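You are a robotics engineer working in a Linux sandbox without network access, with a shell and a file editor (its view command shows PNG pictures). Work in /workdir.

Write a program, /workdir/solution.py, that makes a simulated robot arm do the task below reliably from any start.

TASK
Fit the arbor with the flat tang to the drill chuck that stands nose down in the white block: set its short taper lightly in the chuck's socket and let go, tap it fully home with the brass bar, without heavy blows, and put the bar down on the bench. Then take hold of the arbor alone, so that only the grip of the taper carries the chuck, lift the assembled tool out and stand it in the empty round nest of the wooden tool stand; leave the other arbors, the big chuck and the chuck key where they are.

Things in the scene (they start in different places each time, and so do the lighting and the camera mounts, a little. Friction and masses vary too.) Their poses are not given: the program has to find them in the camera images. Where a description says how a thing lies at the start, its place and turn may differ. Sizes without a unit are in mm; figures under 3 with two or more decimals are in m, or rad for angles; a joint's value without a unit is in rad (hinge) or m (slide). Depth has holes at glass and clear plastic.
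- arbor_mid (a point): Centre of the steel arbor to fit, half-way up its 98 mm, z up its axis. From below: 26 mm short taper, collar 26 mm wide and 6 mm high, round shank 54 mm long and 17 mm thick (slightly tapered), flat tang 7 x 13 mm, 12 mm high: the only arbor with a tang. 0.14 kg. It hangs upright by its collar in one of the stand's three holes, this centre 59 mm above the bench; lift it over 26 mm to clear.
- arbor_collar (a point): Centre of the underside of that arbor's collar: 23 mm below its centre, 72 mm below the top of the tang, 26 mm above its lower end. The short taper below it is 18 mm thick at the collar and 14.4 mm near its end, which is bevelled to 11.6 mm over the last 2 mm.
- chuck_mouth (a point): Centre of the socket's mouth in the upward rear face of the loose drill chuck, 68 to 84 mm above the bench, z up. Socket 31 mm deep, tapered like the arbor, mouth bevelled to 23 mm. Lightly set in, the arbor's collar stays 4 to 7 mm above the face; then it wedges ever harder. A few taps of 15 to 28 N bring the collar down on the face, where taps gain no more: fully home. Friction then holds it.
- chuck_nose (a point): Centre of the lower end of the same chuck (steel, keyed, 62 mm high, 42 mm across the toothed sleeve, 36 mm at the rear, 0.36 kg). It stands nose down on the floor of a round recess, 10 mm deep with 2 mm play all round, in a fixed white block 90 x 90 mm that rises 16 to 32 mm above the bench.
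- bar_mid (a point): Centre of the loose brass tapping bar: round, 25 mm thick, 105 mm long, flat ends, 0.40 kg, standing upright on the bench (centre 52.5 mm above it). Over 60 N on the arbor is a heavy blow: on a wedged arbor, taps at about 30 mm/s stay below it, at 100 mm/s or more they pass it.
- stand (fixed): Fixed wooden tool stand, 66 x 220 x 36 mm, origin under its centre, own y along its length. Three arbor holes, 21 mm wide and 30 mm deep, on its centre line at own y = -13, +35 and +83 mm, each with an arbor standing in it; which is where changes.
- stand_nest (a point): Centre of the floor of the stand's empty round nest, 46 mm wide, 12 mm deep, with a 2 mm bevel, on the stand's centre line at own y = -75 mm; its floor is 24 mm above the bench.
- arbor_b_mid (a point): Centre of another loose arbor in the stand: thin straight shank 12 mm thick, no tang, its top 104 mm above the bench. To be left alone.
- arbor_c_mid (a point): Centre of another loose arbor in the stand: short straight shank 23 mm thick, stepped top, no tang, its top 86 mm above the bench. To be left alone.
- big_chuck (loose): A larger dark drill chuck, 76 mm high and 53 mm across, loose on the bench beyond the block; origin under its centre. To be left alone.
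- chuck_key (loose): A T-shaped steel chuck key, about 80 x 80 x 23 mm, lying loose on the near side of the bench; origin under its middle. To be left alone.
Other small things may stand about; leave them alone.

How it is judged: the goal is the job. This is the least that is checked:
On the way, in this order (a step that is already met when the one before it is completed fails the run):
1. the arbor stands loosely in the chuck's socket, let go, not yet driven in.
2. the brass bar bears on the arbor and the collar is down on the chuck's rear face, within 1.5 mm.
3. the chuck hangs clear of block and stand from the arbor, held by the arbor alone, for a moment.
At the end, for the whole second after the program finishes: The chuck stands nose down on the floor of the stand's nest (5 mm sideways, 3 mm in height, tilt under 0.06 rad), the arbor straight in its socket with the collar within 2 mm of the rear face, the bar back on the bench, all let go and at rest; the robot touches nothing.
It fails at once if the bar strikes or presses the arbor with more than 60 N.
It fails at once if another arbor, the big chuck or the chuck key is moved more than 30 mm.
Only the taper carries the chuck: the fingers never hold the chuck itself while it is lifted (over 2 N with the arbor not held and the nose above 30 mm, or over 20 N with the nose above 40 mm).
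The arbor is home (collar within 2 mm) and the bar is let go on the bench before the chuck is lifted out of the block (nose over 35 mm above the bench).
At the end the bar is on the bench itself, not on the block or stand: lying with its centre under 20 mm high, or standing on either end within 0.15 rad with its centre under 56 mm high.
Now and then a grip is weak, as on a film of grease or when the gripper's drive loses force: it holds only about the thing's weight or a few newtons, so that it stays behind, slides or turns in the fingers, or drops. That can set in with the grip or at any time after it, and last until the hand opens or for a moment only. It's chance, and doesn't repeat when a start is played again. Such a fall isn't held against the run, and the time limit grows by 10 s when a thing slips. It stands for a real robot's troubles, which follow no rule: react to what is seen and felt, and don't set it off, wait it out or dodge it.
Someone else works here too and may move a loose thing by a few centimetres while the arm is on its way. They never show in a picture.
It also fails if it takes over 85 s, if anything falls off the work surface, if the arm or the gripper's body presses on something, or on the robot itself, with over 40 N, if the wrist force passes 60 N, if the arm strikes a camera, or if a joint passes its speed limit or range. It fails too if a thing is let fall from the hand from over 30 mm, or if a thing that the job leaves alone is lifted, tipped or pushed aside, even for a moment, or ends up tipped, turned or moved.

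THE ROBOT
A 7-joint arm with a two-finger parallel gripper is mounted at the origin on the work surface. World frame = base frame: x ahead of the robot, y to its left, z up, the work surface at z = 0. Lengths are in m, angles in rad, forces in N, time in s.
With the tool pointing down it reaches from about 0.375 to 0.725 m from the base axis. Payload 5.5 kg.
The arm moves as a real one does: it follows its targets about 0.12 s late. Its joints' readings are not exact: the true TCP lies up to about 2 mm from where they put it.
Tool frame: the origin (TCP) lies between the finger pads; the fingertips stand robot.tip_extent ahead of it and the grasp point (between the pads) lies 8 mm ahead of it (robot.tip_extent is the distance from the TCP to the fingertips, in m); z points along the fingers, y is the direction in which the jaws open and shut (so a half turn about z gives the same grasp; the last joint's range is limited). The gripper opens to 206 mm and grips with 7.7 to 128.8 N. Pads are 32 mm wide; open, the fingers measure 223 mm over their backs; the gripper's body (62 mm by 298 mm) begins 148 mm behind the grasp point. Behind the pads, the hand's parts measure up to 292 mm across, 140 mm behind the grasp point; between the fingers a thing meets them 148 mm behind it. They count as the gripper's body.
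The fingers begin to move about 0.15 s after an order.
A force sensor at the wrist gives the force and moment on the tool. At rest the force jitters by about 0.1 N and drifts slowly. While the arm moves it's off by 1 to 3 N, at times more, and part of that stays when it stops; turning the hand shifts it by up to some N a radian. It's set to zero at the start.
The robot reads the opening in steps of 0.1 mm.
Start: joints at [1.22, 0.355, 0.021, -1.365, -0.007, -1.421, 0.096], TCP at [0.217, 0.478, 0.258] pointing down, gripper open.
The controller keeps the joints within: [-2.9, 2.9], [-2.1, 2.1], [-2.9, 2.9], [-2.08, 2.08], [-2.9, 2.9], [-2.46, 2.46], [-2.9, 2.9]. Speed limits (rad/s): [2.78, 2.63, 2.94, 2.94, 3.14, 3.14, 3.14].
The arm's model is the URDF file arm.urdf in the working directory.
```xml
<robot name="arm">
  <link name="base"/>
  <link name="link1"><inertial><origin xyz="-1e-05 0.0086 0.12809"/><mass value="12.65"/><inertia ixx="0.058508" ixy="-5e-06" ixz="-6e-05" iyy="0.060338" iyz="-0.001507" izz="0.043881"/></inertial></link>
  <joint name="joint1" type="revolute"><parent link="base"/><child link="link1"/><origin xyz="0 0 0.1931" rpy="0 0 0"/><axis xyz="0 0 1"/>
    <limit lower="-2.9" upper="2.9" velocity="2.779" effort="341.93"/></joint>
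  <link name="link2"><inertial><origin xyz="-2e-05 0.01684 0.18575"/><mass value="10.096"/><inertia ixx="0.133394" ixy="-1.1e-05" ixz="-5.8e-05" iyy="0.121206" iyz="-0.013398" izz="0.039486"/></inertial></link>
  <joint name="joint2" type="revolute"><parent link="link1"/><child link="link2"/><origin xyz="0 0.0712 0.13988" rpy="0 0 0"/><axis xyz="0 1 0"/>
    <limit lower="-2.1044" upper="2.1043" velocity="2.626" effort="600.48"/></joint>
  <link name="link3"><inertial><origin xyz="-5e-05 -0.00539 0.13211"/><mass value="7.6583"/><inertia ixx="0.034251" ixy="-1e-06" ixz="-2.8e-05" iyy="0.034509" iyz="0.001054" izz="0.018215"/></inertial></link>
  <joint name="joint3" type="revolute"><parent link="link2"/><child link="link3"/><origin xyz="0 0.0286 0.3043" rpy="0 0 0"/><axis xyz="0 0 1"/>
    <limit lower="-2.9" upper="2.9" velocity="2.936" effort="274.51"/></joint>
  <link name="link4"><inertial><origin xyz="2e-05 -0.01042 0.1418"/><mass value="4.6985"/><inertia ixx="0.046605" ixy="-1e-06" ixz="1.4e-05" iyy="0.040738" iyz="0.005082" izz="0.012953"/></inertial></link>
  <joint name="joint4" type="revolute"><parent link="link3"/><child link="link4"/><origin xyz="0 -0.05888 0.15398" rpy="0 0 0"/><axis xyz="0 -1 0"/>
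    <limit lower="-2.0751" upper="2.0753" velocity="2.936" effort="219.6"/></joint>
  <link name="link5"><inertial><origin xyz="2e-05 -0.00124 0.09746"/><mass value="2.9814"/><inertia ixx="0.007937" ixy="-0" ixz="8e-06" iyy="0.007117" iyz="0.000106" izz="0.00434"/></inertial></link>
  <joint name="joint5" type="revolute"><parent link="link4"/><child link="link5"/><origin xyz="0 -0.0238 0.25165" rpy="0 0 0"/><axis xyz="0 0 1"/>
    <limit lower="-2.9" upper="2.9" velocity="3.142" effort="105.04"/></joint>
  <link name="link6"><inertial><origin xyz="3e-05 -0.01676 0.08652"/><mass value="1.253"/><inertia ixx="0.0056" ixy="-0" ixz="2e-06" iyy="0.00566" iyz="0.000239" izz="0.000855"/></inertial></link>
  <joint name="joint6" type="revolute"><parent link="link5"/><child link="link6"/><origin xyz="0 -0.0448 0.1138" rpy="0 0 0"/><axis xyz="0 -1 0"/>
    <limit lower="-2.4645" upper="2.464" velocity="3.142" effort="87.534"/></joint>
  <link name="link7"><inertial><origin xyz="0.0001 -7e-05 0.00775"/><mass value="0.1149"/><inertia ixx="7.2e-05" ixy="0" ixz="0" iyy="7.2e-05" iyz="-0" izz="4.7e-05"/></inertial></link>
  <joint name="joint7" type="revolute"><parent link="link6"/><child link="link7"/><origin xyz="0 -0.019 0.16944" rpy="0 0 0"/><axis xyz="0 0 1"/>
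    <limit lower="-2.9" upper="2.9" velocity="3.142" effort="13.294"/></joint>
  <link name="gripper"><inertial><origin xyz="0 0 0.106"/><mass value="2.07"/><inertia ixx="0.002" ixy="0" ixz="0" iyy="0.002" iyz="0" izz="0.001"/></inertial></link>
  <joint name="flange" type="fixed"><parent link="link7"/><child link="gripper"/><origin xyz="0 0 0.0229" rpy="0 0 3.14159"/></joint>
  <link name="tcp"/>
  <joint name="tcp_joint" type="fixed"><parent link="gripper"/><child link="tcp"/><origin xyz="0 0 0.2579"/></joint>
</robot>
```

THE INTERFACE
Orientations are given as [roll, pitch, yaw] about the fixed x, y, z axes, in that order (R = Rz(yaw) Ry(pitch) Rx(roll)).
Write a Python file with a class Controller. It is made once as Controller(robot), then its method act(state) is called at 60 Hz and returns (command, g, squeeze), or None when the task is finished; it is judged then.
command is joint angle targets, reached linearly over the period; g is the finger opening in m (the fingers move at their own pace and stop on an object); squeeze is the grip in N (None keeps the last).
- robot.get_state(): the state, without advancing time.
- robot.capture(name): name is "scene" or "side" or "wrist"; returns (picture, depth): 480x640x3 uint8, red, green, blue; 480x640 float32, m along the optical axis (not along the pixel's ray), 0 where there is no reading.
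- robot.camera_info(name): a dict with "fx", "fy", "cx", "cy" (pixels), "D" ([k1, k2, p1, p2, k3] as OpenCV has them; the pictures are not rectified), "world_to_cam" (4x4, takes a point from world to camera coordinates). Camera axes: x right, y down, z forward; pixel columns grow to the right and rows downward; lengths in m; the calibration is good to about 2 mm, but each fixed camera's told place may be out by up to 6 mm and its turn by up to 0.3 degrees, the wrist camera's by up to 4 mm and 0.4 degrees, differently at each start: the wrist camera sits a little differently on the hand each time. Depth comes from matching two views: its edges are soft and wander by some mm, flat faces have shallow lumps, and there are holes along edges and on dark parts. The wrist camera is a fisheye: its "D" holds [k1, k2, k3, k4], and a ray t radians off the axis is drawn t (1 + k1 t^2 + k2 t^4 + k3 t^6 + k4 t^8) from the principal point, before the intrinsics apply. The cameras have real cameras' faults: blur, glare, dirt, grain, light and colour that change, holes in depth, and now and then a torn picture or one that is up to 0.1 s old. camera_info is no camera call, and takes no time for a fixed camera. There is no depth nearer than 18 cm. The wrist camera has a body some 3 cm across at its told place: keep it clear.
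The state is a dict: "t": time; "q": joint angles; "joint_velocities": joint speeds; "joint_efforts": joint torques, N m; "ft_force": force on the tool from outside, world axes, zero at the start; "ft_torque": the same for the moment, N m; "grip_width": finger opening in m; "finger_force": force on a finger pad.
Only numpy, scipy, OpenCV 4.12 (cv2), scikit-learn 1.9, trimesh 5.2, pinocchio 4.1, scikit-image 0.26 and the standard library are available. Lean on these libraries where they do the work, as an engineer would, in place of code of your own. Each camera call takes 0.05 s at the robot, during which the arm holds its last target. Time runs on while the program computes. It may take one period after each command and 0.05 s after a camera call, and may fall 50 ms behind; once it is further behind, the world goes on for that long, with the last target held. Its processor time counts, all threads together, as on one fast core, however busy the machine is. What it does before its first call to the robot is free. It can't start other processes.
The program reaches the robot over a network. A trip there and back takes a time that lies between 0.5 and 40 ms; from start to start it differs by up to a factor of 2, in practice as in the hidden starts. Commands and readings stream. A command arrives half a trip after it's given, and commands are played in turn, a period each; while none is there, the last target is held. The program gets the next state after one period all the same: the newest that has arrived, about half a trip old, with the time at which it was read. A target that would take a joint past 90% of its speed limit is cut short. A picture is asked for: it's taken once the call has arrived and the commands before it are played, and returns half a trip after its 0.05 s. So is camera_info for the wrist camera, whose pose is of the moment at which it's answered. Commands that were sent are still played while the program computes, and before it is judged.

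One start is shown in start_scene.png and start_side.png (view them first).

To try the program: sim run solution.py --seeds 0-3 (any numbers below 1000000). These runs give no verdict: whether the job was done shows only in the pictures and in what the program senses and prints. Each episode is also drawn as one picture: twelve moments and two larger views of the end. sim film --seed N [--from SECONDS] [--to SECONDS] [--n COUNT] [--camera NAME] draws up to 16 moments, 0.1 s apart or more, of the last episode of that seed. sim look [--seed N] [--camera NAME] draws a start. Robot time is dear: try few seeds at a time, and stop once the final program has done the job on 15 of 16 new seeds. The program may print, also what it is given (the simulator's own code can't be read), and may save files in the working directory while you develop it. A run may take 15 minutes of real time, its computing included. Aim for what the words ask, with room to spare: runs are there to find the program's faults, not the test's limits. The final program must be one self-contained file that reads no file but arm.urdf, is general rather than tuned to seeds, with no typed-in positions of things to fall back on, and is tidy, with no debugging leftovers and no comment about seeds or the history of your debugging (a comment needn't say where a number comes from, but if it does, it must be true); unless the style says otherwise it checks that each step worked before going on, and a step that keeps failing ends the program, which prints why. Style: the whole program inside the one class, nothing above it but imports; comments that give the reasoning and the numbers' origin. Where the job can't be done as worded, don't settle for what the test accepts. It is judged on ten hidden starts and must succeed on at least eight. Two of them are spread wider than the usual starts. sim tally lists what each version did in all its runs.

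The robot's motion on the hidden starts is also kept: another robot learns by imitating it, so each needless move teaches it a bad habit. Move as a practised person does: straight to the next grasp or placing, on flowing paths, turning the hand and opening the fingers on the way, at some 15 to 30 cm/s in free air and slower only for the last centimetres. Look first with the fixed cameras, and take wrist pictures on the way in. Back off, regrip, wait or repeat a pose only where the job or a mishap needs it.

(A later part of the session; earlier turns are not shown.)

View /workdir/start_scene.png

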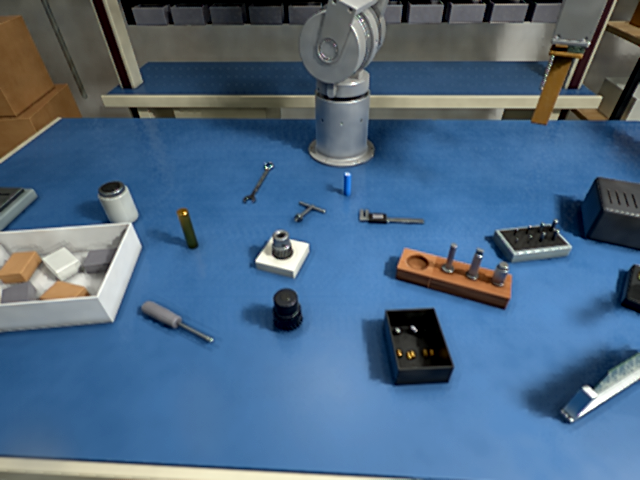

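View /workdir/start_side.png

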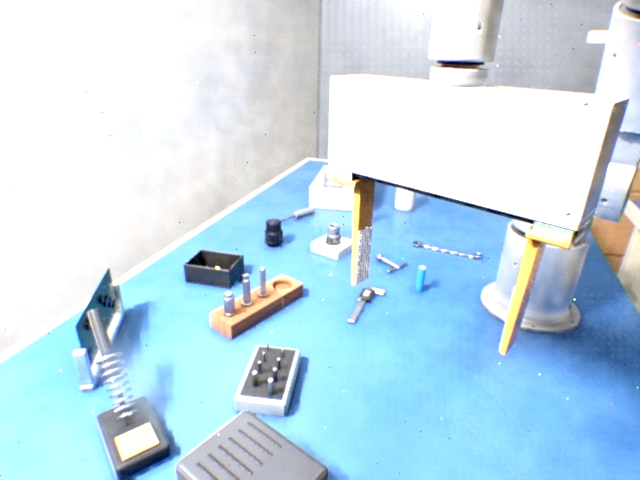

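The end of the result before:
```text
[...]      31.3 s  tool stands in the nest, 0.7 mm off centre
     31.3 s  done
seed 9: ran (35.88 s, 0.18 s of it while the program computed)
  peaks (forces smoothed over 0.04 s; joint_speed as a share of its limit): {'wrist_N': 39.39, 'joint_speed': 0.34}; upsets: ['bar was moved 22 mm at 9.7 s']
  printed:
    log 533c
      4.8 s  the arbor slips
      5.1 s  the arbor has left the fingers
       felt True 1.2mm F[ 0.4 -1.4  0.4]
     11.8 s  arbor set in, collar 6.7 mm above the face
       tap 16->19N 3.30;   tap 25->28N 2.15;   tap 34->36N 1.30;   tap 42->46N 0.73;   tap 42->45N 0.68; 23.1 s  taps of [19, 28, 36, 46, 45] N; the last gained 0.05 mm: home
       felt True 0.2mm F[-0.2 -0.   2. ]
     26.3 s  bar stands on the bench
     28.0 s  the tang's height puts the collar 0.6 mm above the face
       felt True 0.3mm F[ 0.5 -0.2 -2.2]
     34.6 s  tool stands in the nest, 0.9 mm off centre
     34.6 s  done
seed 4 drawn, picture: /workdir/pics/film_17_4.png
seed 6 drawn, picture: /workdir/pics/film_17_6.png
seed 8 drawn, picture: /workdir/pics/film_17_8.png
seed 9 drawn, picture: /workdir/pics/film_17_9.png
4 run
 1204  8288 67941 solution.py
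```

```bash
cd /workdir; python3 dev/plot.py dc78 26 31.8; python3 dev/plot.py 533c 3.3 9 pics/p2.png; python3 dev/fz.py dc78 f3fa ede1 533c; cp pics/p.png pics/p3.png;  python3 dev/plot.py dc78 26 31.8
```

View /workdir/pics/p.png

View /workdir/pics/p2.png

View /workdir/pics/p3.png

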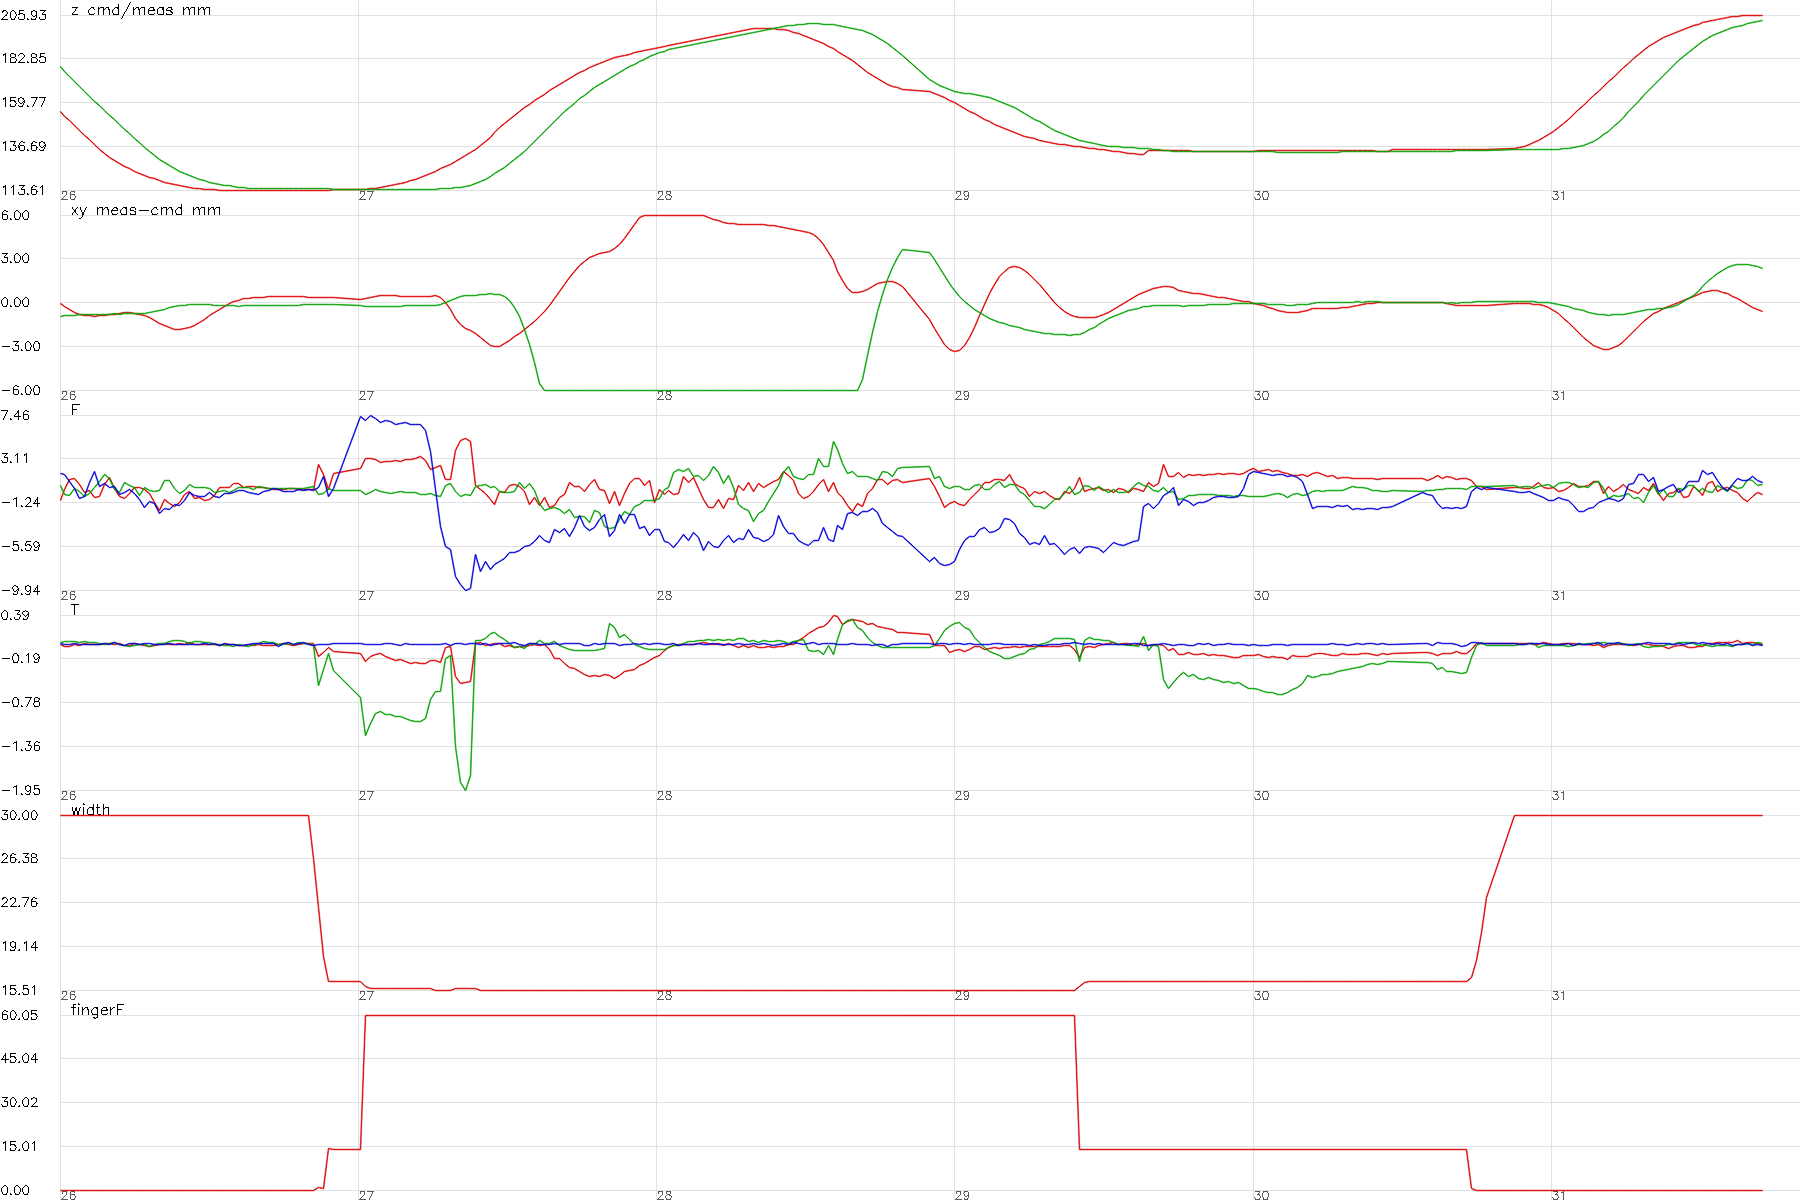

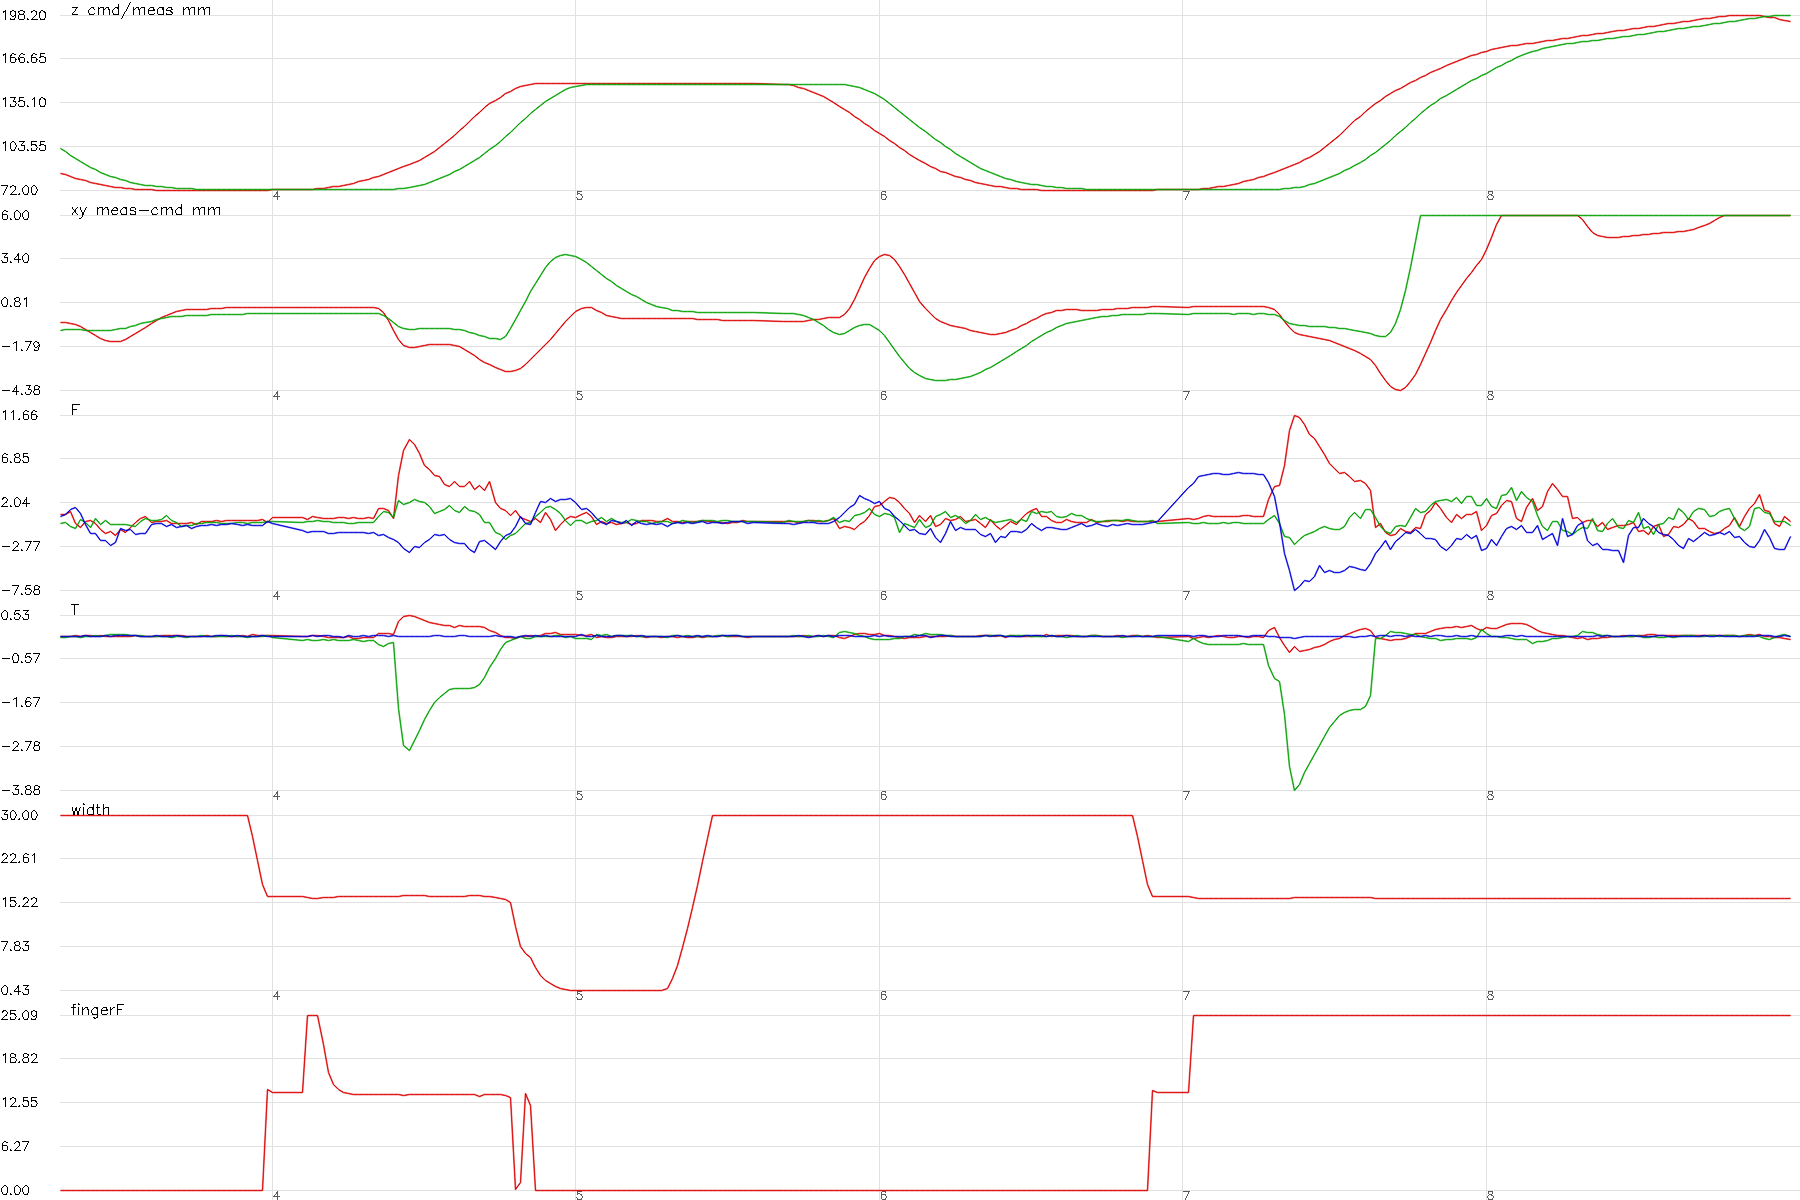

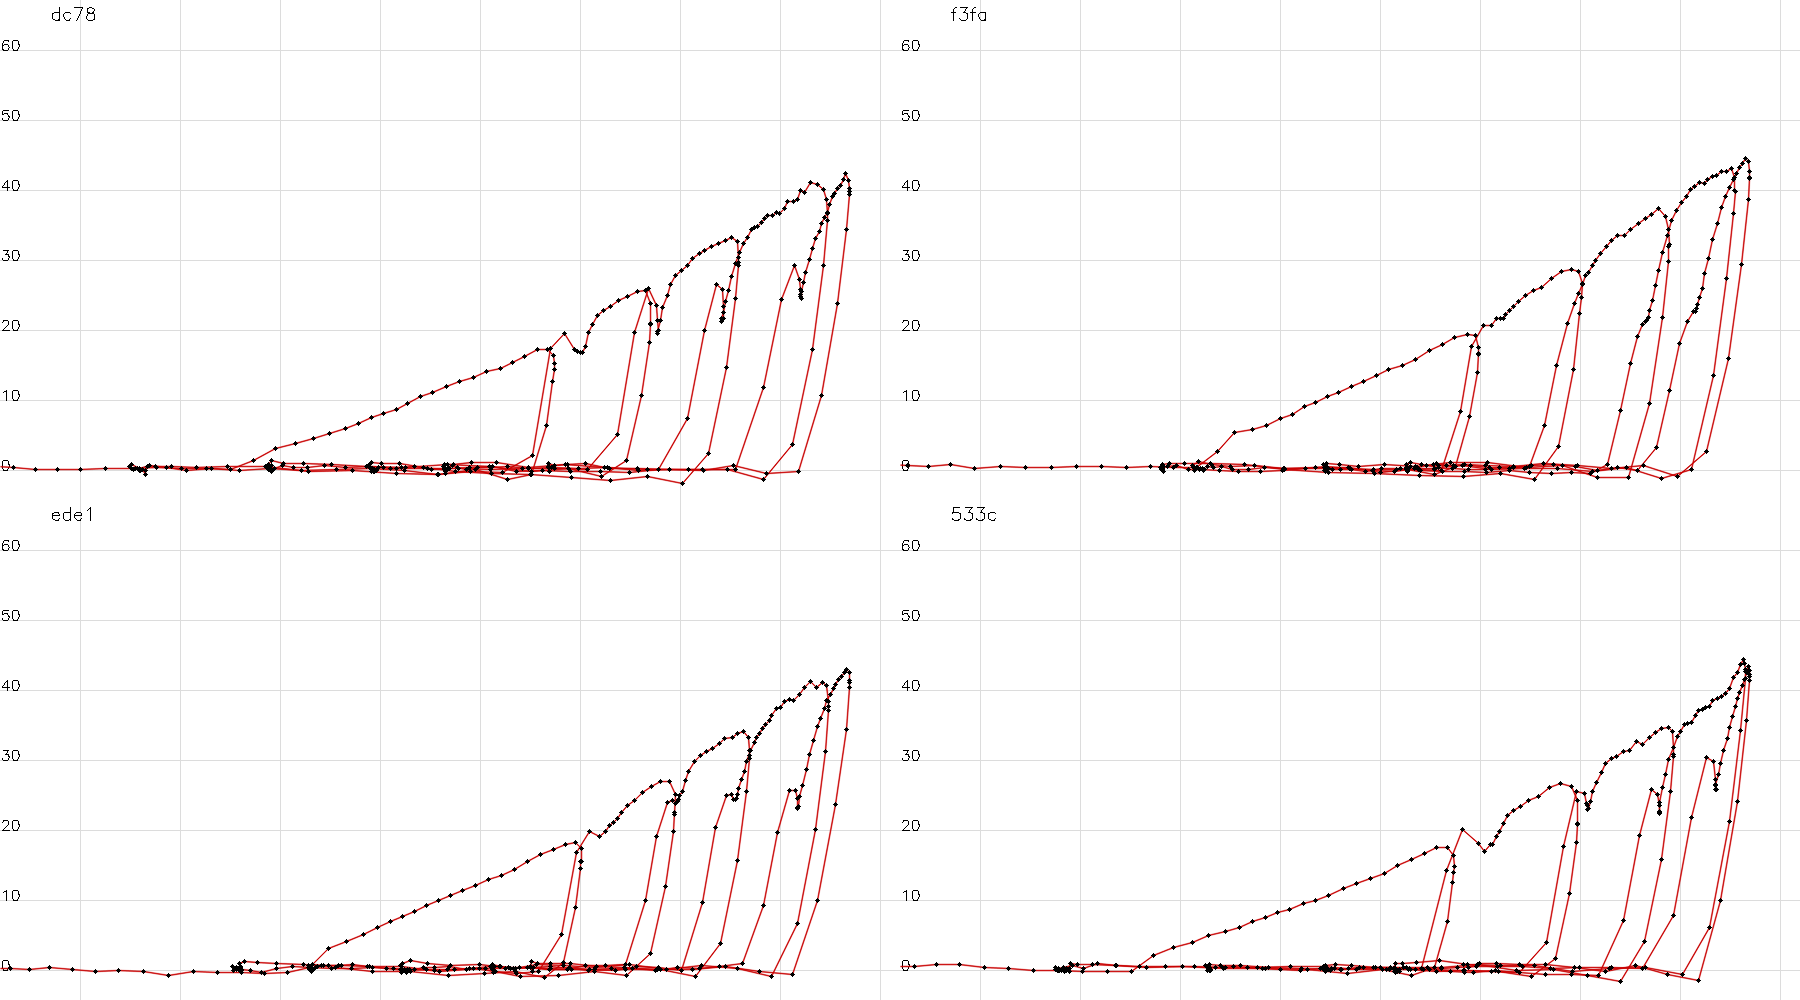

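```bash
cd /workdir; python3 - <<'E'
import sys; sys.path.insert(0,'dev')
from ed import *
rep('''        self.first_view = self.obstacles = None
''','''        self.first_view = self.obstacles = None
        self.exit = np.zeros(3)  # near this point, the TCP moves sideways only above it
''')
between("    def job(self):","    def socket_seat",'''    def job(self):
        self.survey()
        yield from self.handle("arbor", self.spot_arbor, self.set_arbor_in, self.socket_seat)
        gap = self.places["arbor"][2] + self.TAPER_LENGTH - self.mouth[2]
        self.say(f"the arbor stands in the socket, its collar {1000 * gap:.1f} mm above the face")
        self.places["tool"] = np.r_[self.places["arbor"][:2], self.mouth[2] - self.CHUCK_LENGTH]
        yield from self.handle("bar", self.spot_bar, self.tap_and_put_bar_down, self.bar_place)
        self.say("the bar is back on the bench")
        yield from self.handle("tool", self.spot_tool, self.stand_tool_in_nest, self.nest_floor)
        self.say(f"done: the tool stands in the nest, {1000 * self.apart(self.places['tool'], self.nest_floor()):.1f} mm off centre")

    def handle(self, kind, spot, deliver, destination):
        """Picks a thing up and delivers it; after a mishap, carries on from wherever the thing then is."""
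        pose = None
        for _ in range(6):
            try:
                if self.load is None:
                    yield from (self.pick(kind, pose) if pose else self.fetch(kind, spot))
                return (yield from deliver())
            except self.Mishap as mishap:
                self.say(mishap)
            pose = yield from self.recover(kind, destination())
            if pose and self.needs_no_more(kind, pose, destination()):
                self.places[kind] = pose[0]
                return (yield from self.withdraw(kind))
        raise self.Failure(f"the {kind} went astray six times")

    def needs_no_more(self, kind, pose, destination):
        """Whether a thing that slipped has ended up where it was to go anyway."""
        end, axis = pose
        if kind == "bar":
            middle = end[2] + axis[2] * self.BAR_LENGTH / 2
            return self.tapped_home and (middle < 0.016 or (axis[2] > 0.99 and middle < 0.056))
        return axis[2] > 0.998 and self.apart(end, destination) < 0.004 and abs(end[2] - destination[2]) < 0.004

    def set_arbor_in(self):
        # Lightly set in, the collar stays 4 to 7 mm up; the tip passes the mouth 26 - 5.5 mm before that.
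        yield from self.set_down(self.socket_seat, entry=0.0205, leeway=0.0035)

''')
rep("def socket_seat(self, view):","def socket_seat(self, view=None):")
rep("def nest_floor(self, view):","def nest_floor(self, view=None):")
between("        place = self.places[\"bar\"]","    def tap_home",'''        yield from self.set_down(self.bar_place, entry=0.0, leeway=0.002)

    def bar_place(self, view=None):
        """Where the bar was taken from is known to be free."""
        return self.places["bar"]

''')
rep('''        The wedge yields 0.12 mm or more per extra newton, the collar on the face next to nothing (both
        measured). A tap peaks up to 10 N above the force at which it is turned back.
''','''        Measured: the wedge yields 0.1 mm or more per extra newton and takes 35 to 45 N in all; the collar
        on the face yields next to nothing. A tap peaks up to 4 N above the force at which it is turned back.
''')
rep("self.line_up(lambda view: home, gap=0.010, end_speed=self.TAP_SPEED)","self.line_up(lambda view=None: home, entry=0.007, gap=0.010, end_speed=self.TAP_SPEED)")
rep("rest, turn_back, last, peaks = self.force(6)[2], 16.0, None, []","rest, turn_back, hardest, last, peaks = self.force(6)[2], 18.0, 48.0, None, []")
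rep('''            at_hardest = turn_back >= 42
''','')
rep("tap.peak > last.peak + 3 or at_hardest","tap.peak > last.peak + 3 or last.peak > hardest")
rep("min(max(turn_back + 4, tap.peak + 6), 42.0)","min(max(turn_back + 4, tap.peak + 6), hardest)")
between("        top = self.places[\"tool\"][2] + self.length","    def nest_floor",'''        yield from self.withdraw("tool")
        pose = self.fit_standing(self.look("wrist"), "tool", self.nest_floor())
        if pose is None or self.apart(pose[0], self.nest_floor()) > 0.005:
            raise self.Mishap("the tool does not stand in the nest")
        self.places["tool"] = pose[0]

''')
between("    def fetch","    def close(self",'''    def fetch(self, kind, spot):
        """Flies to an upright thing, takes a picture on the way down and grips it."""
        # Wide fingers hide less of a bar that someone has shifted; they narrow on the way down.
        self.opening = 0.10 if kind == "bar" else self.GRIPS[kind].width + self.FINGER_ROOM
        for _ in range(3):
            expected = self.places[kind]
            above = self.over(kind, expected) + self.HOVER * self.UP
            yield from self.go(above, self.upright(above, 0.0))
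            self.places[kind] = spot(self.look("wrist"))
            if self.apart(self.places[kind], expected) < 0.04:
                return (yield from self.pick(kind, (self.places[kind], self.UP)))
        raise self.Mishap(f"the {kind} is not where it was seen")

    def over(self, kind, end):
        """The TCP when the fingertips are level with the top of an upright thing."""
        return end + (self.length(kind) + self.tip) * self.UP

    def withdraw(self, kind):
        yield from self.slide(np.r_[self.pos[:2], max(self.pos[2], self.over(kind, self.places[kind])[2] + 0.03)])

    def pick(self, kind, pose):
        end, axis = pose
        if axis[2] < 0.98:
            return (yield from self.pick_fallen(kind, pose))
        grip, over = self.GRIPS[kind], self.over(kind, end)
        goal = end + axis * grip.tips + self.tip * self.UP
        rot, self.opening = self.upright(goal, 0.0), grip.width + self.FINGER_ROOM
        # Fingers that are still round the thing go straight back down; otherwise they come from above it.
        if self.apart(self.pos, goal) > (0.04 if self.pos[2] > over[2] + 0.025 else 0.008) or self.angle_to(rot) > 0.3:
            yield from self.go(over + 0.035 * self.UP, rot)
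        yield from self.unhindered(self.slide(goal, rot, lined_up=over[2] + 0.005))
        yield from self.close(kind, pose, grip.squeeze)
        # Lifting straight until the fingers would be off it, the hand cannot drag over a thing that stays behind.
        self.load.origin, self.exit = self.load_end, over

''')
between("    def open(self","    @property\n    def held_width",'''    def open(self, opening, until):
        self.opening, self.load = opening, None
        for _ in range(60):
            if self.state["grip_width"] > until:
                return
            yield
        raise self.Failure("the fingers do not open")

    def let_go(self, kind):
        width = self.GRIPS[kind].width
        yield from self.open(width + self.FINGER_ROOM, until=width + 0.008)

    def mind_grip(self):
        """Firms the grip once the load is 20 mm clear of its place. False if the grip is failing: if the jaws
        narrow, or if the pads lose force while setting the load back is still safe and quick."""
        load = self.load
        if load.origin is not None and np.linalg.norm(self.load_end - load.origin) > 0.02:
            load.origin, self.squeeze = None, load.squeeze
        if load.origin is not None and self.state["finger_force"] < 0.7 * self.LIGHT_SQUEEZE:
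            return False
        return self.held_width > load.width - 0.0015

''')
rep('''self.open(self.state["grip_width"] + 0.004, by=0.002)''','''self.open(load.width + 0.003, until=load.width + 0.001)''')
between("    def line_up","    def feel_down",'''    def line_up(self, aim, entry, gap, end_speed):
        """Brings the load upright to a gap above aim(view), measuring target and load in one picture."""
        for _ in range(3):
            above = aim() + self.HOVER * self.UP
            rot = self.upright(above, self.load.turn)
            yield from self.go(above - rot @ self.load.end, rot)
            view = self.look("wrist")
            shifted, target = self.measure_load(view), aim(view)
            if shifted < 0.012:
                righting = np.cross(self.load_axis, self.UP)
                rot = pin.exp3(righting * (np.linalg.norm(righting) > 0.025)) @ self.rot
                seated = target - rot @ self.load.end
                self.exit = seated + (entry + 0.006) * self.UP
                yield from self.slide(seated + gap * self.UP, rot, seated[2] + gap + 0.004, end_speed, speed=0.10)
                return target
        raise self.Failure(f"the {self.load.kind} keeps shifting in the fingers")

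    def set_down(self, aim, entry, leeway):
        """Stands the load on aim(view), lets go once it is borne at the right height, and checks that it stands.

        entry is how far above its seat the load enters a hole; leeway is how well the seat's height is known.
        """
        kind = self.load.kind
        for _ in range(3):
            gap, speed = (entry + 0.003, 0.02) if entry else (leeway + 0.003, self.TOUCH_SPEED)
            target = yield from self.line_up(aim, entry, gap, speed)
            smooth = yield from self.feel_down(target[2], leeway)
            if not smooth:
                self.measure_load(self.look("wrist"))
                if self.load_end[2] > target[2] + leeway + 0.001 or self.load_axis[2] < 0.995:
                    self.say(f"the {kind} stopped {1000 * (self.load_end[2] - target[2]):.1f} mm above its seat")
                    self.squeeze = self.load.squeeze
                    continue
            end = self.load_end
            yield from self.let_go(kind)
            self.exit = self.over(kind, end)
            if self.fit_standing(self.look("wrist"), kind, end) is None:
                raise self.Mishap(f"the {kind} did not stay standing")
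            self.places[kind] = end
            return
        raise self.Failure(f"the {kind} will not go down on its seat")

''')
between("    @property\n    def load_lean","    @staticmethod\n    def axis_in_hand",'''    @property
    def load_axis(self):
        return self.rot @ self.axis_in_hand(self.load.turn)

''')
rep("self.load_lean > 0.06","self.load_axis[2] < 0.998")
between("    def recover(","    def search(",'''    def recover(self, kind, destination):
        """Stops and takes stock. Gives the thing's pose, or None if it is still in the hand."""
        for _ in range(3):
            if self.load:
                self.load.watched = False
            yield from self.halt()
            if self.load is None:
                break
            try:
                return (yield from self.secure_load())
            except self.Mishap as mishap:
                self.say(mishap)
        if self.load:
            raise self.Failure(f"the {kind} keeps slipping")
        yield from self.let_go(kind)
        yield from self.wait(0.15)
        view = self.look("wrist")
        for end in (self.places[kind], destination):
            if pose := self.fit_standing(view, kind, end):
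                self.exit = self.over(kind, pose[0])
                return pose
        return (yield from self.search(kind))

    def secure_load(self):
        """A load that has only just left its place is set back for a new grip; any other is carried on."""
        load = self.load
        yield from self.wait(0.2)
        if self.state["grip_width"] < 0.004:  # less than the tang's 7 mm: the hand is empty
            self.load = None
            raise self.Mishap(f"the {load.kind} has left the fingers")
        self.measure_load(self.look("wrist"))
        origin, load.origin = load.origin, None
        load.width, load.watched = self.held_width, True
        if origin is not None and self.apart(self.load_end, origin) < 0.005 and self.load_axis[2] > 0.99:
            if self.load_end[2] > origin[2] + 0.003:
                yield from self.feel_down(origin[2], 0.003)
                self.measure_load(self.look("wrist"))
            if self.load_end[2] < origin[2] + 0.005:
                yield from self.let_go(load.kind)
                return origin, self.UP
        self.squeeze = load.squeeze
        return None

''')
between("    def rests_on_bench","    def pick_fallen","")
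between("        poses = [pose] + [","    def lay_out",'''        poses = [pose] + [(pose[0] + pose[1] * self.BAR_LENGTH, -pose[1])] * (kind == "bar")
        for lean in (0.7, 0.5, 0.0):
            options = [option for pose in poses for side in (1, -1) for height in (grip.tips + 0.014, grip.tips + 0.026)
                       if (option := self.leaning_grasp(kind, pose, lean, side, height, around))]
            if options:
                break
        else:
            raise self.Failure(f"the {kind} lies where the hand cannot get at it")
        _, pose, goal, rot = min(options, key=lambda option: option[0])
        yield from self.go(goal + 0.07 * self.UP, rot)
        yield from self.unhindered(self.slide(goal, speed=0.08))
        yield from self.close(kind, pose, 110.0)
        self.exit = goal + 0.06 * self.UP
        self.squeeze, self.load.slipped = self.load.squeeze, True  # its weight would turn it in a light grip
        if abs(self.load.turn) > 1.2:
            yield from self.lay_out()

    def leaning_grasp(self, kind, pose, lean, side, height, around):
        """One way to grip a fallen thing at a height along it, as (cost, pose, TCP, rotation), or None."""
        end, axis = pose
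        jaws = np.cross(self.UP, axis) / np.linalg.norm(axis[:2])
        lean = min(lean, np.arccos(axis[2]))
        fingers = -np.cos(lean) * self.UP - np.sin(lean) * np.cross(jaws, self.UP)
        rot = np.c_[np.cross(side * jaws, fingers), side * jaws, fingers]
        # The grasp point goes on the axis, unless the lowest corner of the 32 mm pads would then come within
        # 3 mm of the bench, or reach more than 9 mm below a lying thing's axis.
        point = end + height * axis
        goal = point - 0.008 * fingers
        corner = goal[2] - self.tip * np.cos(lean) - 0.016 * np.sin(lean)
        goal[2] += max(0.0, 0.003 - corner, (point[2] - 0.009 - corner) * (axis[2] < 0.35))
        solutions = [self.solve(np.r_[goal[:2], z], rot) for z in (goal[2], self.SWING_HEIGHT + height)]
        if any(q is None for q in solutions):
            return None
        # Boxes round the open fingers, the gripper's body and the camera, as (centre, half size).
        half = self.opening / 2
        boxes = [((0, s * (half + 0.004), -0.06), (0.018, 0.007, 0.08)) for s in (-1, 1)]
        boxes += [((0, 0, -0.2), (0.04, 0.16, 0.08)), (self.mount[:3, 3], (0.03, 0.03, 0.03))]
        hits = 0
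        for rise in (0.0, 0.02, 0.04):
            local = (around - goal - rise * self.UP) @ rot
            hits += sum(np.all(np.abs(local - centre) < size, axis=1).sum() for centre, size in boxes)
        if hits > 6:
            return None
        # With the camera on top now, it sees the lower end and its target later.
        return hits + 5 * (side < 0) + np.abs(solutions[1] - self.q).max() + 20 * height, pose, goal, rot

''')
rep("        axis = self.rot @ self.axis_in_hand(self.load.turn)\n        turns","        axis = self.load_axis\n        turns")
rep('''        yield from self.open(0.05)
''','''        yield from self.let_go(kind)
''')
between("    def go(self","    def arc(",'''    def go(self, goal, rot, end_speed=LOOK_SPEED):
        """Takes the hand to a point above the work."""
        leaning = max(self.rot[2, 2], rot[2, 2]) > -0.94
        near = self.apart(self.pos, goal) < 0.03
        if self.angle_to(rot) > 1.3 or (leaning and (self.angle_to(rot) > 0.3 or not near)):
            yield from self.swing(goal, rot)
            yield from self.slide(goal, end_speed=end_speed)
        elif near:
            if self.pos[2] < self.exit_height:
                yield from self.slide(np.r_[self.pos[:2], self.exit_height], end_speed=self.LOOK_SPEED)
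            yield from self.slide(goal, rot)
        else:
            yield from self.arc(goal, rot, end_speed)

    @property
    def exit_height(self):
        return self.exit[2] if self.apart(self.pos, self.exit) < 0.05 else 0.0

''')
rep("self.exit_height() + 0.03","self.exit_height + 0.03")
between('''        """Large turns of the hand''',"        yield from self.slide(np.r_[self.pos[:2], max(self.pos[2], height)])",'''        """Large turns of the hand are made high up and in joint space, which keeps within the joints' ranges."""
        height = self.SWING_HEIGHT + (np.linalg.norm(self.load.end) if self.load else 0.03)
''')
rep('''    HOVER = 0.045
''','''    HOVER = 0.045
    FINGER_ROOM = 0.032  # the jaws open by this much more than the thing's width
    SWING_HEIGHT = 0.18  # above the tallest thing, the arbor in the chuck (163 mm at most)
''')
rep('''        self.first_view, self.obstacles = view, points[points[:, 2] > 0.008, :3]
''','''        self.first_view, self.obstacles = view, points[points[:, 2] > 0.008, :3]
        view.bar = self.places["bar"]
''')
between("    def new_heaps","        cells = ",'''    def new_heaps(self, view, kind, centre, radius):
        """Clusters of points in space that the first picture showed empty, leaving out what was put there."""
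        first, (v, u) = self.first_view, np.indices(view.depth.shape)
        ground = np.where(first.depth > 0, self.unproject(first, u, v)[..., 2], 0.0)
        self.blank(ground, first, self.hull("bar", first.bar, np.eye(3), 0.012))
        ground = cv2.dilate(ground, np.ones((5, 5)))  # about 6 mm each way, for the cameras' disagreement
        if view.name == "scene":  # the arm, and the soft fringe of its depth
            arm = (view.depth > 0) & (self.unproject(view, u, v)[..., 2] > 0.18)
            view.free = 1 - cv2.dilate(arm.astype(np.uint8), np.ones((11, 11)))
        other = "tool" if kind == "bar" else "bar"
        self.blank(view.free, view, self.hull(other, self.places[other], np.eye(3), 0.01))
        points = self.cloud(view, centre, radius)
        u, v = self.pixels_of(first, points)
        points = points[(points[:, 2] > np.maximum(ground[v, u], 0.0) + 0.006) & (points[:, 2] < 0.17) & (self.apart(points, (0, 0)) > 0.25)]
''')
between("        best, found = 0.0, None\n        for heap","        if found and kind",'''        best, found, length = 0, None, self.length(kind)
        for heap in self.new_heaps(view, kind, centre, 0.13):
            middle, line = np.median(heap, axis=0), np.linalg.svd(heap - heap.mean(axis=0), full_matrices=False)[2][0]
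            middle += line * np.mean(np.percentile((heap - middle) @ line, (2, 98))) - 0.008 * self.UP
            starts = [(middle - axis * (length / 2 + shift), axis) for axis in (line, -line) for shift in (-0.015, 0.0, 0.015)]
            top = heap[heap[:, 2] > heap[:, 2].max() - 0.008].mean(axis=0)
            around = self.cloud(view, middle, length)
            around = around[around[:, 2] > 0.005]
            for start in starts + [(top - length * self.UP, self.UP)]:
                pose, on = self.fit_freely(heap, kind, *start)
                if on.mean() > 0.5:  # then also with the parts that lie where the scene camera could not see
                    near = around[self.off_surface(around, kind, *pose) < 0.004]
                    (end, axis), on = self.fit_freely(near, kind, *pose)
                    above_bench = min(end[2], end[2] + length * axis[2]) > -0.004
                    if on.sum() > best and above_bench and np.ptp((near[on] - end) @ axis) > 0.5 * length:
                        best, found = on.sum(), (end, axis)
''')
between("        if self.load:\n            tilt = pin","    def project",'''        if self.load:
            parts.append(self.hull(self.load.kind, self.load.end, pin.exp3(np.array([0.0, self.load.turn + np.pi, 0.0])), 0.003))
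        free = np.ones(view.depth.shape, np.uint8)
        for part in parts:
            self.blank(free, in_hand, np.array(part))
        free[295:] = 0  # the gripper's body fills the picture from about row 300 down
        return free

    def hull(self, kind, end, rot, spare):
        """Points that enclose a thing whose axis is rot's z."""
        rings = [self.circle((0, 0, h / 1000 + np.sign(h - 1) * spare), r / 1000 + spare, 12)[0] for r, h in self.SECTIONS[kind]]
        return np.vstack(rings) @ rot.T + end

    def blank(self, image, view, points):
        cv2.fillConvexPoly(image, cv2.convexHull(np.round(self.project(view, points)).astype(np.int32)), 0)

''')
save()
E
cat > dev/inj.py <<'E'

_Logged = Controller
class Controller(_Logged):
    def setup(s): s.todo=list(FAULTS); s.until=-1; s.weak=False
    def inject(s,r):
        q,g,sq=r; t=s.state['t']
        if s.todo and s.load:
            kind,cond,mode=s.todo[0]
            if s.load.kind==kind and cond(s):
                s.todo.pop(0); print(f'INJECT {kind} {mode} at {t:.1f}',s.tcp)
                if mode=='weak': s.weak=True
                else: s.until=t+mode; s.w=s.state['grip_width']
        if s.weak:
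            if g>0: s.weak=False
            else: sq=7.7
        if t<s.until: g=s.w+0.003
        return q,g,sq
E
mk(){ (cat solution.py dev/wrap.py; echo "FAULTS=$2"; cat dev/inj.py) > dev/$1.py; }
mk fa "[('arbor',lambda s:s.apart(s.tcp,s.places['arbor'])>0.15,0.15)]"
mk fb "[('bar',lambda s:s.apart(s.tcp,s.places['bar'])>0.02,0.2),('bar',lambda s:s.apart(s.tcp,s.mouth)<0.06 and s.load_end[2]<s.mouth[2]+0.09,'weak')]"
mk fc "[('tool',lambda s:s.apart(s.tcp,s.places['tool'])>0.05,0.2)]"
sim run dev/fa.py --seeds 10; sim run dev/fb.py --seeds 11; sim run dev/fc.py --seeds 12
```

```text
seed 10: stopped at 39.43 s: the program stopped with an error, or used up its computing time (39.43 s, 1.73 s of it while the program computed)
  peaks (forces smoothed over 0.04 s; joint_speed as a share of its limit): {'wrist_N': 12.91, 'joint_speed': 0.56}
  printed:
    Traceback (most recent call last):
      File "/workdir/dev/fa.py", line 1269, in act
        s.put('st',dict(st,cmd=s.pos.copy(),p=s.forward(st['q'])[:3,3],g=s.opening,qc=s.q.copy(),kind=s.load and s.load.kind))
        ~~~~~^^^^^^^^^^^^^^^^^^^^^^^^^^^^^^^^^^^^^^^^^^^^^^^^^^^^^^^^^^^^^^^^^^^^^^^^^^^^^^^^^^^^^^^^^^^^^^^^^^^^^^^^^^^^^^^^^
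      File "/workdir/dev/fa.py", line 1250, in put
        def put(s,k,x): s.f.write(pickle.dumps((k,[x])))
                        ~~~~~~~~~^^^^^^^^^^^^^^^^^^^^^^^
    OSError: [Errno 27] File too large
    log ee60
    INJECT arbor 0.15 at 5.6 [0.5305 0.0416 0.1841]
      6.0 s  the arbor slips
      6.3 s  the arbor has left the fingers
      9.7 s  found the arbor at [0.488 0.005 0.014], axis [-0.93 -0.37 -0.08]
     12.9 s  the arbor slips
     13.2 s  the arbor has left the fingers
     18.1 s  found the arbor at [0.487 0.006 0.014], axis [-0.92 -0.37 -0.08]
       felt True -1.0mm F[ 0.1 -0.5  0.5]
     24.6 s  the arbor is laid out for a better grip
     28.2 s  found the arbor at [ 0.574 -0.155  0.014], axis [-0.38 -0.92 -0.07]
       felt False 7.3mm F[0.1 0.6 5.7]
     38.1 s  the arbor has moved 2 mm and turned 0.03 rad in the fingers
     38.1 s  the arbor stopped 7.2 mm above its seat
     38.2 s  the arbor slips
     39.4 s  the arbor has moved 1 mm and turned -0.08 rad in the fingers
    Traceback (most recent call last):
      File "/workdir/dev/fa.py", line 1266, in act
        try: r=super().act(st)
               ~~~~~~~~~~~^^^^
      File "/workdir/dev/fa.py", line 104, in act
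        next(self.steps)
        ~~~~^^^^^^^^^^^^
      File "/workdir/dev/fa.py", line 121, in job
        yield from self.handle("arbor", self.spot_arbor, self.set_arbor_in, self.socket_seat)
      File "/workdir/dev/fa.py", line 137, in handle
        return (yield from deliver())
                ^^^^^^^^^^^^^^^^^^^^
      File "/workdir/dev/fa.py", line 156, in set_arbor_in
        yield from self.set_down(self.socket_seat, entry=0.0205, leeway=0.0035)
      File "/workdir/dev/fa.py", line 353, in set_down
        target = yield from self.line_up(aim, entry, gap, speed)
                 ^^^^^^^^^^^^^^^^^^^^^^^^^^^^^^^^^^^^^^^^^^^^^^^
      File "/workdir/dev/fa.py", line 335, in line_up
        shifted, target = self.measure_load(view), aim(view)
                          ~~~~~~~~~~~~~~~~~^^^^^^
      File "/workdir/dev/fa.py", line 1047, in measure_load
        self.say(f"the {load.kind} has moved {np.hypot(*shift[:2]):.0f} mm and turned {shift[2] / 100:.2f} rad in the fingers")
        ~~~~~~~~^^^^^^^^^^^^^^^^^^^^^^^^^^^^^^^^^^^^^^^^^^^^^^^^^^^^^^^^^^^^^^^^^^^^^^^^^^^^^^^^^^^^^^^^^^^^^^^^^^^^^^^^^^^^^^^
      File "/workdir/dev/fa.py", line 1252, in say
        super().say(t); s.put('notes',(s.state['t'],(str(t),)))
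                        ~~~~~^^^^^^^^^^^^^^^^^^^^^^^^^^^^^^^^^^
      File "/workdir/dev/fa.py", line 1250, in put
        def put(s,k,x): s.f.write(pickle.dumps((k,[x])))
                        ~~~~~~~~~^^^^^^^^^^^^^^^^^^^^^^^
    OSError: [Errno 27] File too large
seed 10 drawn, picture: /workdir/pics/film_18_10.png
1 run
seed 11: ran (27.95 s, 0.45 s of it while the program computed)
  peaks (forces smoothed over 0.04 s; joint_speed as a share of its limit): {'wrist_N': 20.93, 'joint_speed': 0.55}
  printed:
    log b2c8
       felt True 1.1mm F[-1.3 -1.8  1.3]
      9.3 s  the arbor stands in the socket, its collar 6.6 mm above the face
    INJECT bar 0.2 at 14.1 [ 0.3563 -0.3521  0.181 ]
     14.5 s  the bar slips
     14.9 s  the bar has left the fingers
     17.3 s  found the bar at [ 0.43  -0.269  0.012], axis [0.62 0.78 0.  ]
    INJECT bar weak at 24.9 [ 0.5639 -0.0976  0.2379]
     26.6 s  the bar has moved 4 mm and turned 0.08 rad in the fingers
     26.6 s  stopped: the bar finds no arbor to tap
seed 11 drawn, picture: /workdir/pics/film_19_11.png
1 run
seed 12: ran (47.96 s, 0.41 s of it while the program computed)
  peaks (forces smoothed over 0.04 s; joint_speed as a share of its limit): {'wrist_N': 45.56, 'joint_speed': 0.52}
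  printed:
    log a3d7
       felt False 2.2mm F[-0.7 -1.8  1.2]
      9.6 s  the arbor has moved 1 mm and turned 0.04 rad in the fingers
     10.0 s  the arbor stands in the socket, its collar 7.4 mm above the face
     14.9 s  the bar has moved 6 mm and turned -0.01 rad in the fingers
       tap 18->21N 2.42;   tap 27->30N 1.31;   tap 36->37N 0.51;   tap 43->48N 0.05;   tap 48->52N -0.05; 21.3 s  taps of [21, 30, 37, 48, 52] N; the last gained 0.10 mm: home
       felt True 0.3mm F[-0.5  1.2 -1.1]
     24.6 s  the bar is back on the bench
     26.2 s  the tang's height puts the collar 2.0 mm above the face
    INJECT tool 0.2 at 28.8 [ 0.5732 -0.0854  0.1955]
     29.2 s  the tool slips
     29.6 s  the tool has left the fingers
     32.6 s  found the tool at [0.57  0.021 0.018], axis [0.02 0.98 0.18]
     42.9 s  the tool has moved 2 mm and turned -0.02 rad in the fingers
       felt False 2.1mm F[-0.3  1.5  6.2]
     46.6 s  done: the tool stands in the nest, 1.1 mm off centre
seed 12 drawn, picture: /workdir/pics/film_20_12.png
1 run
```

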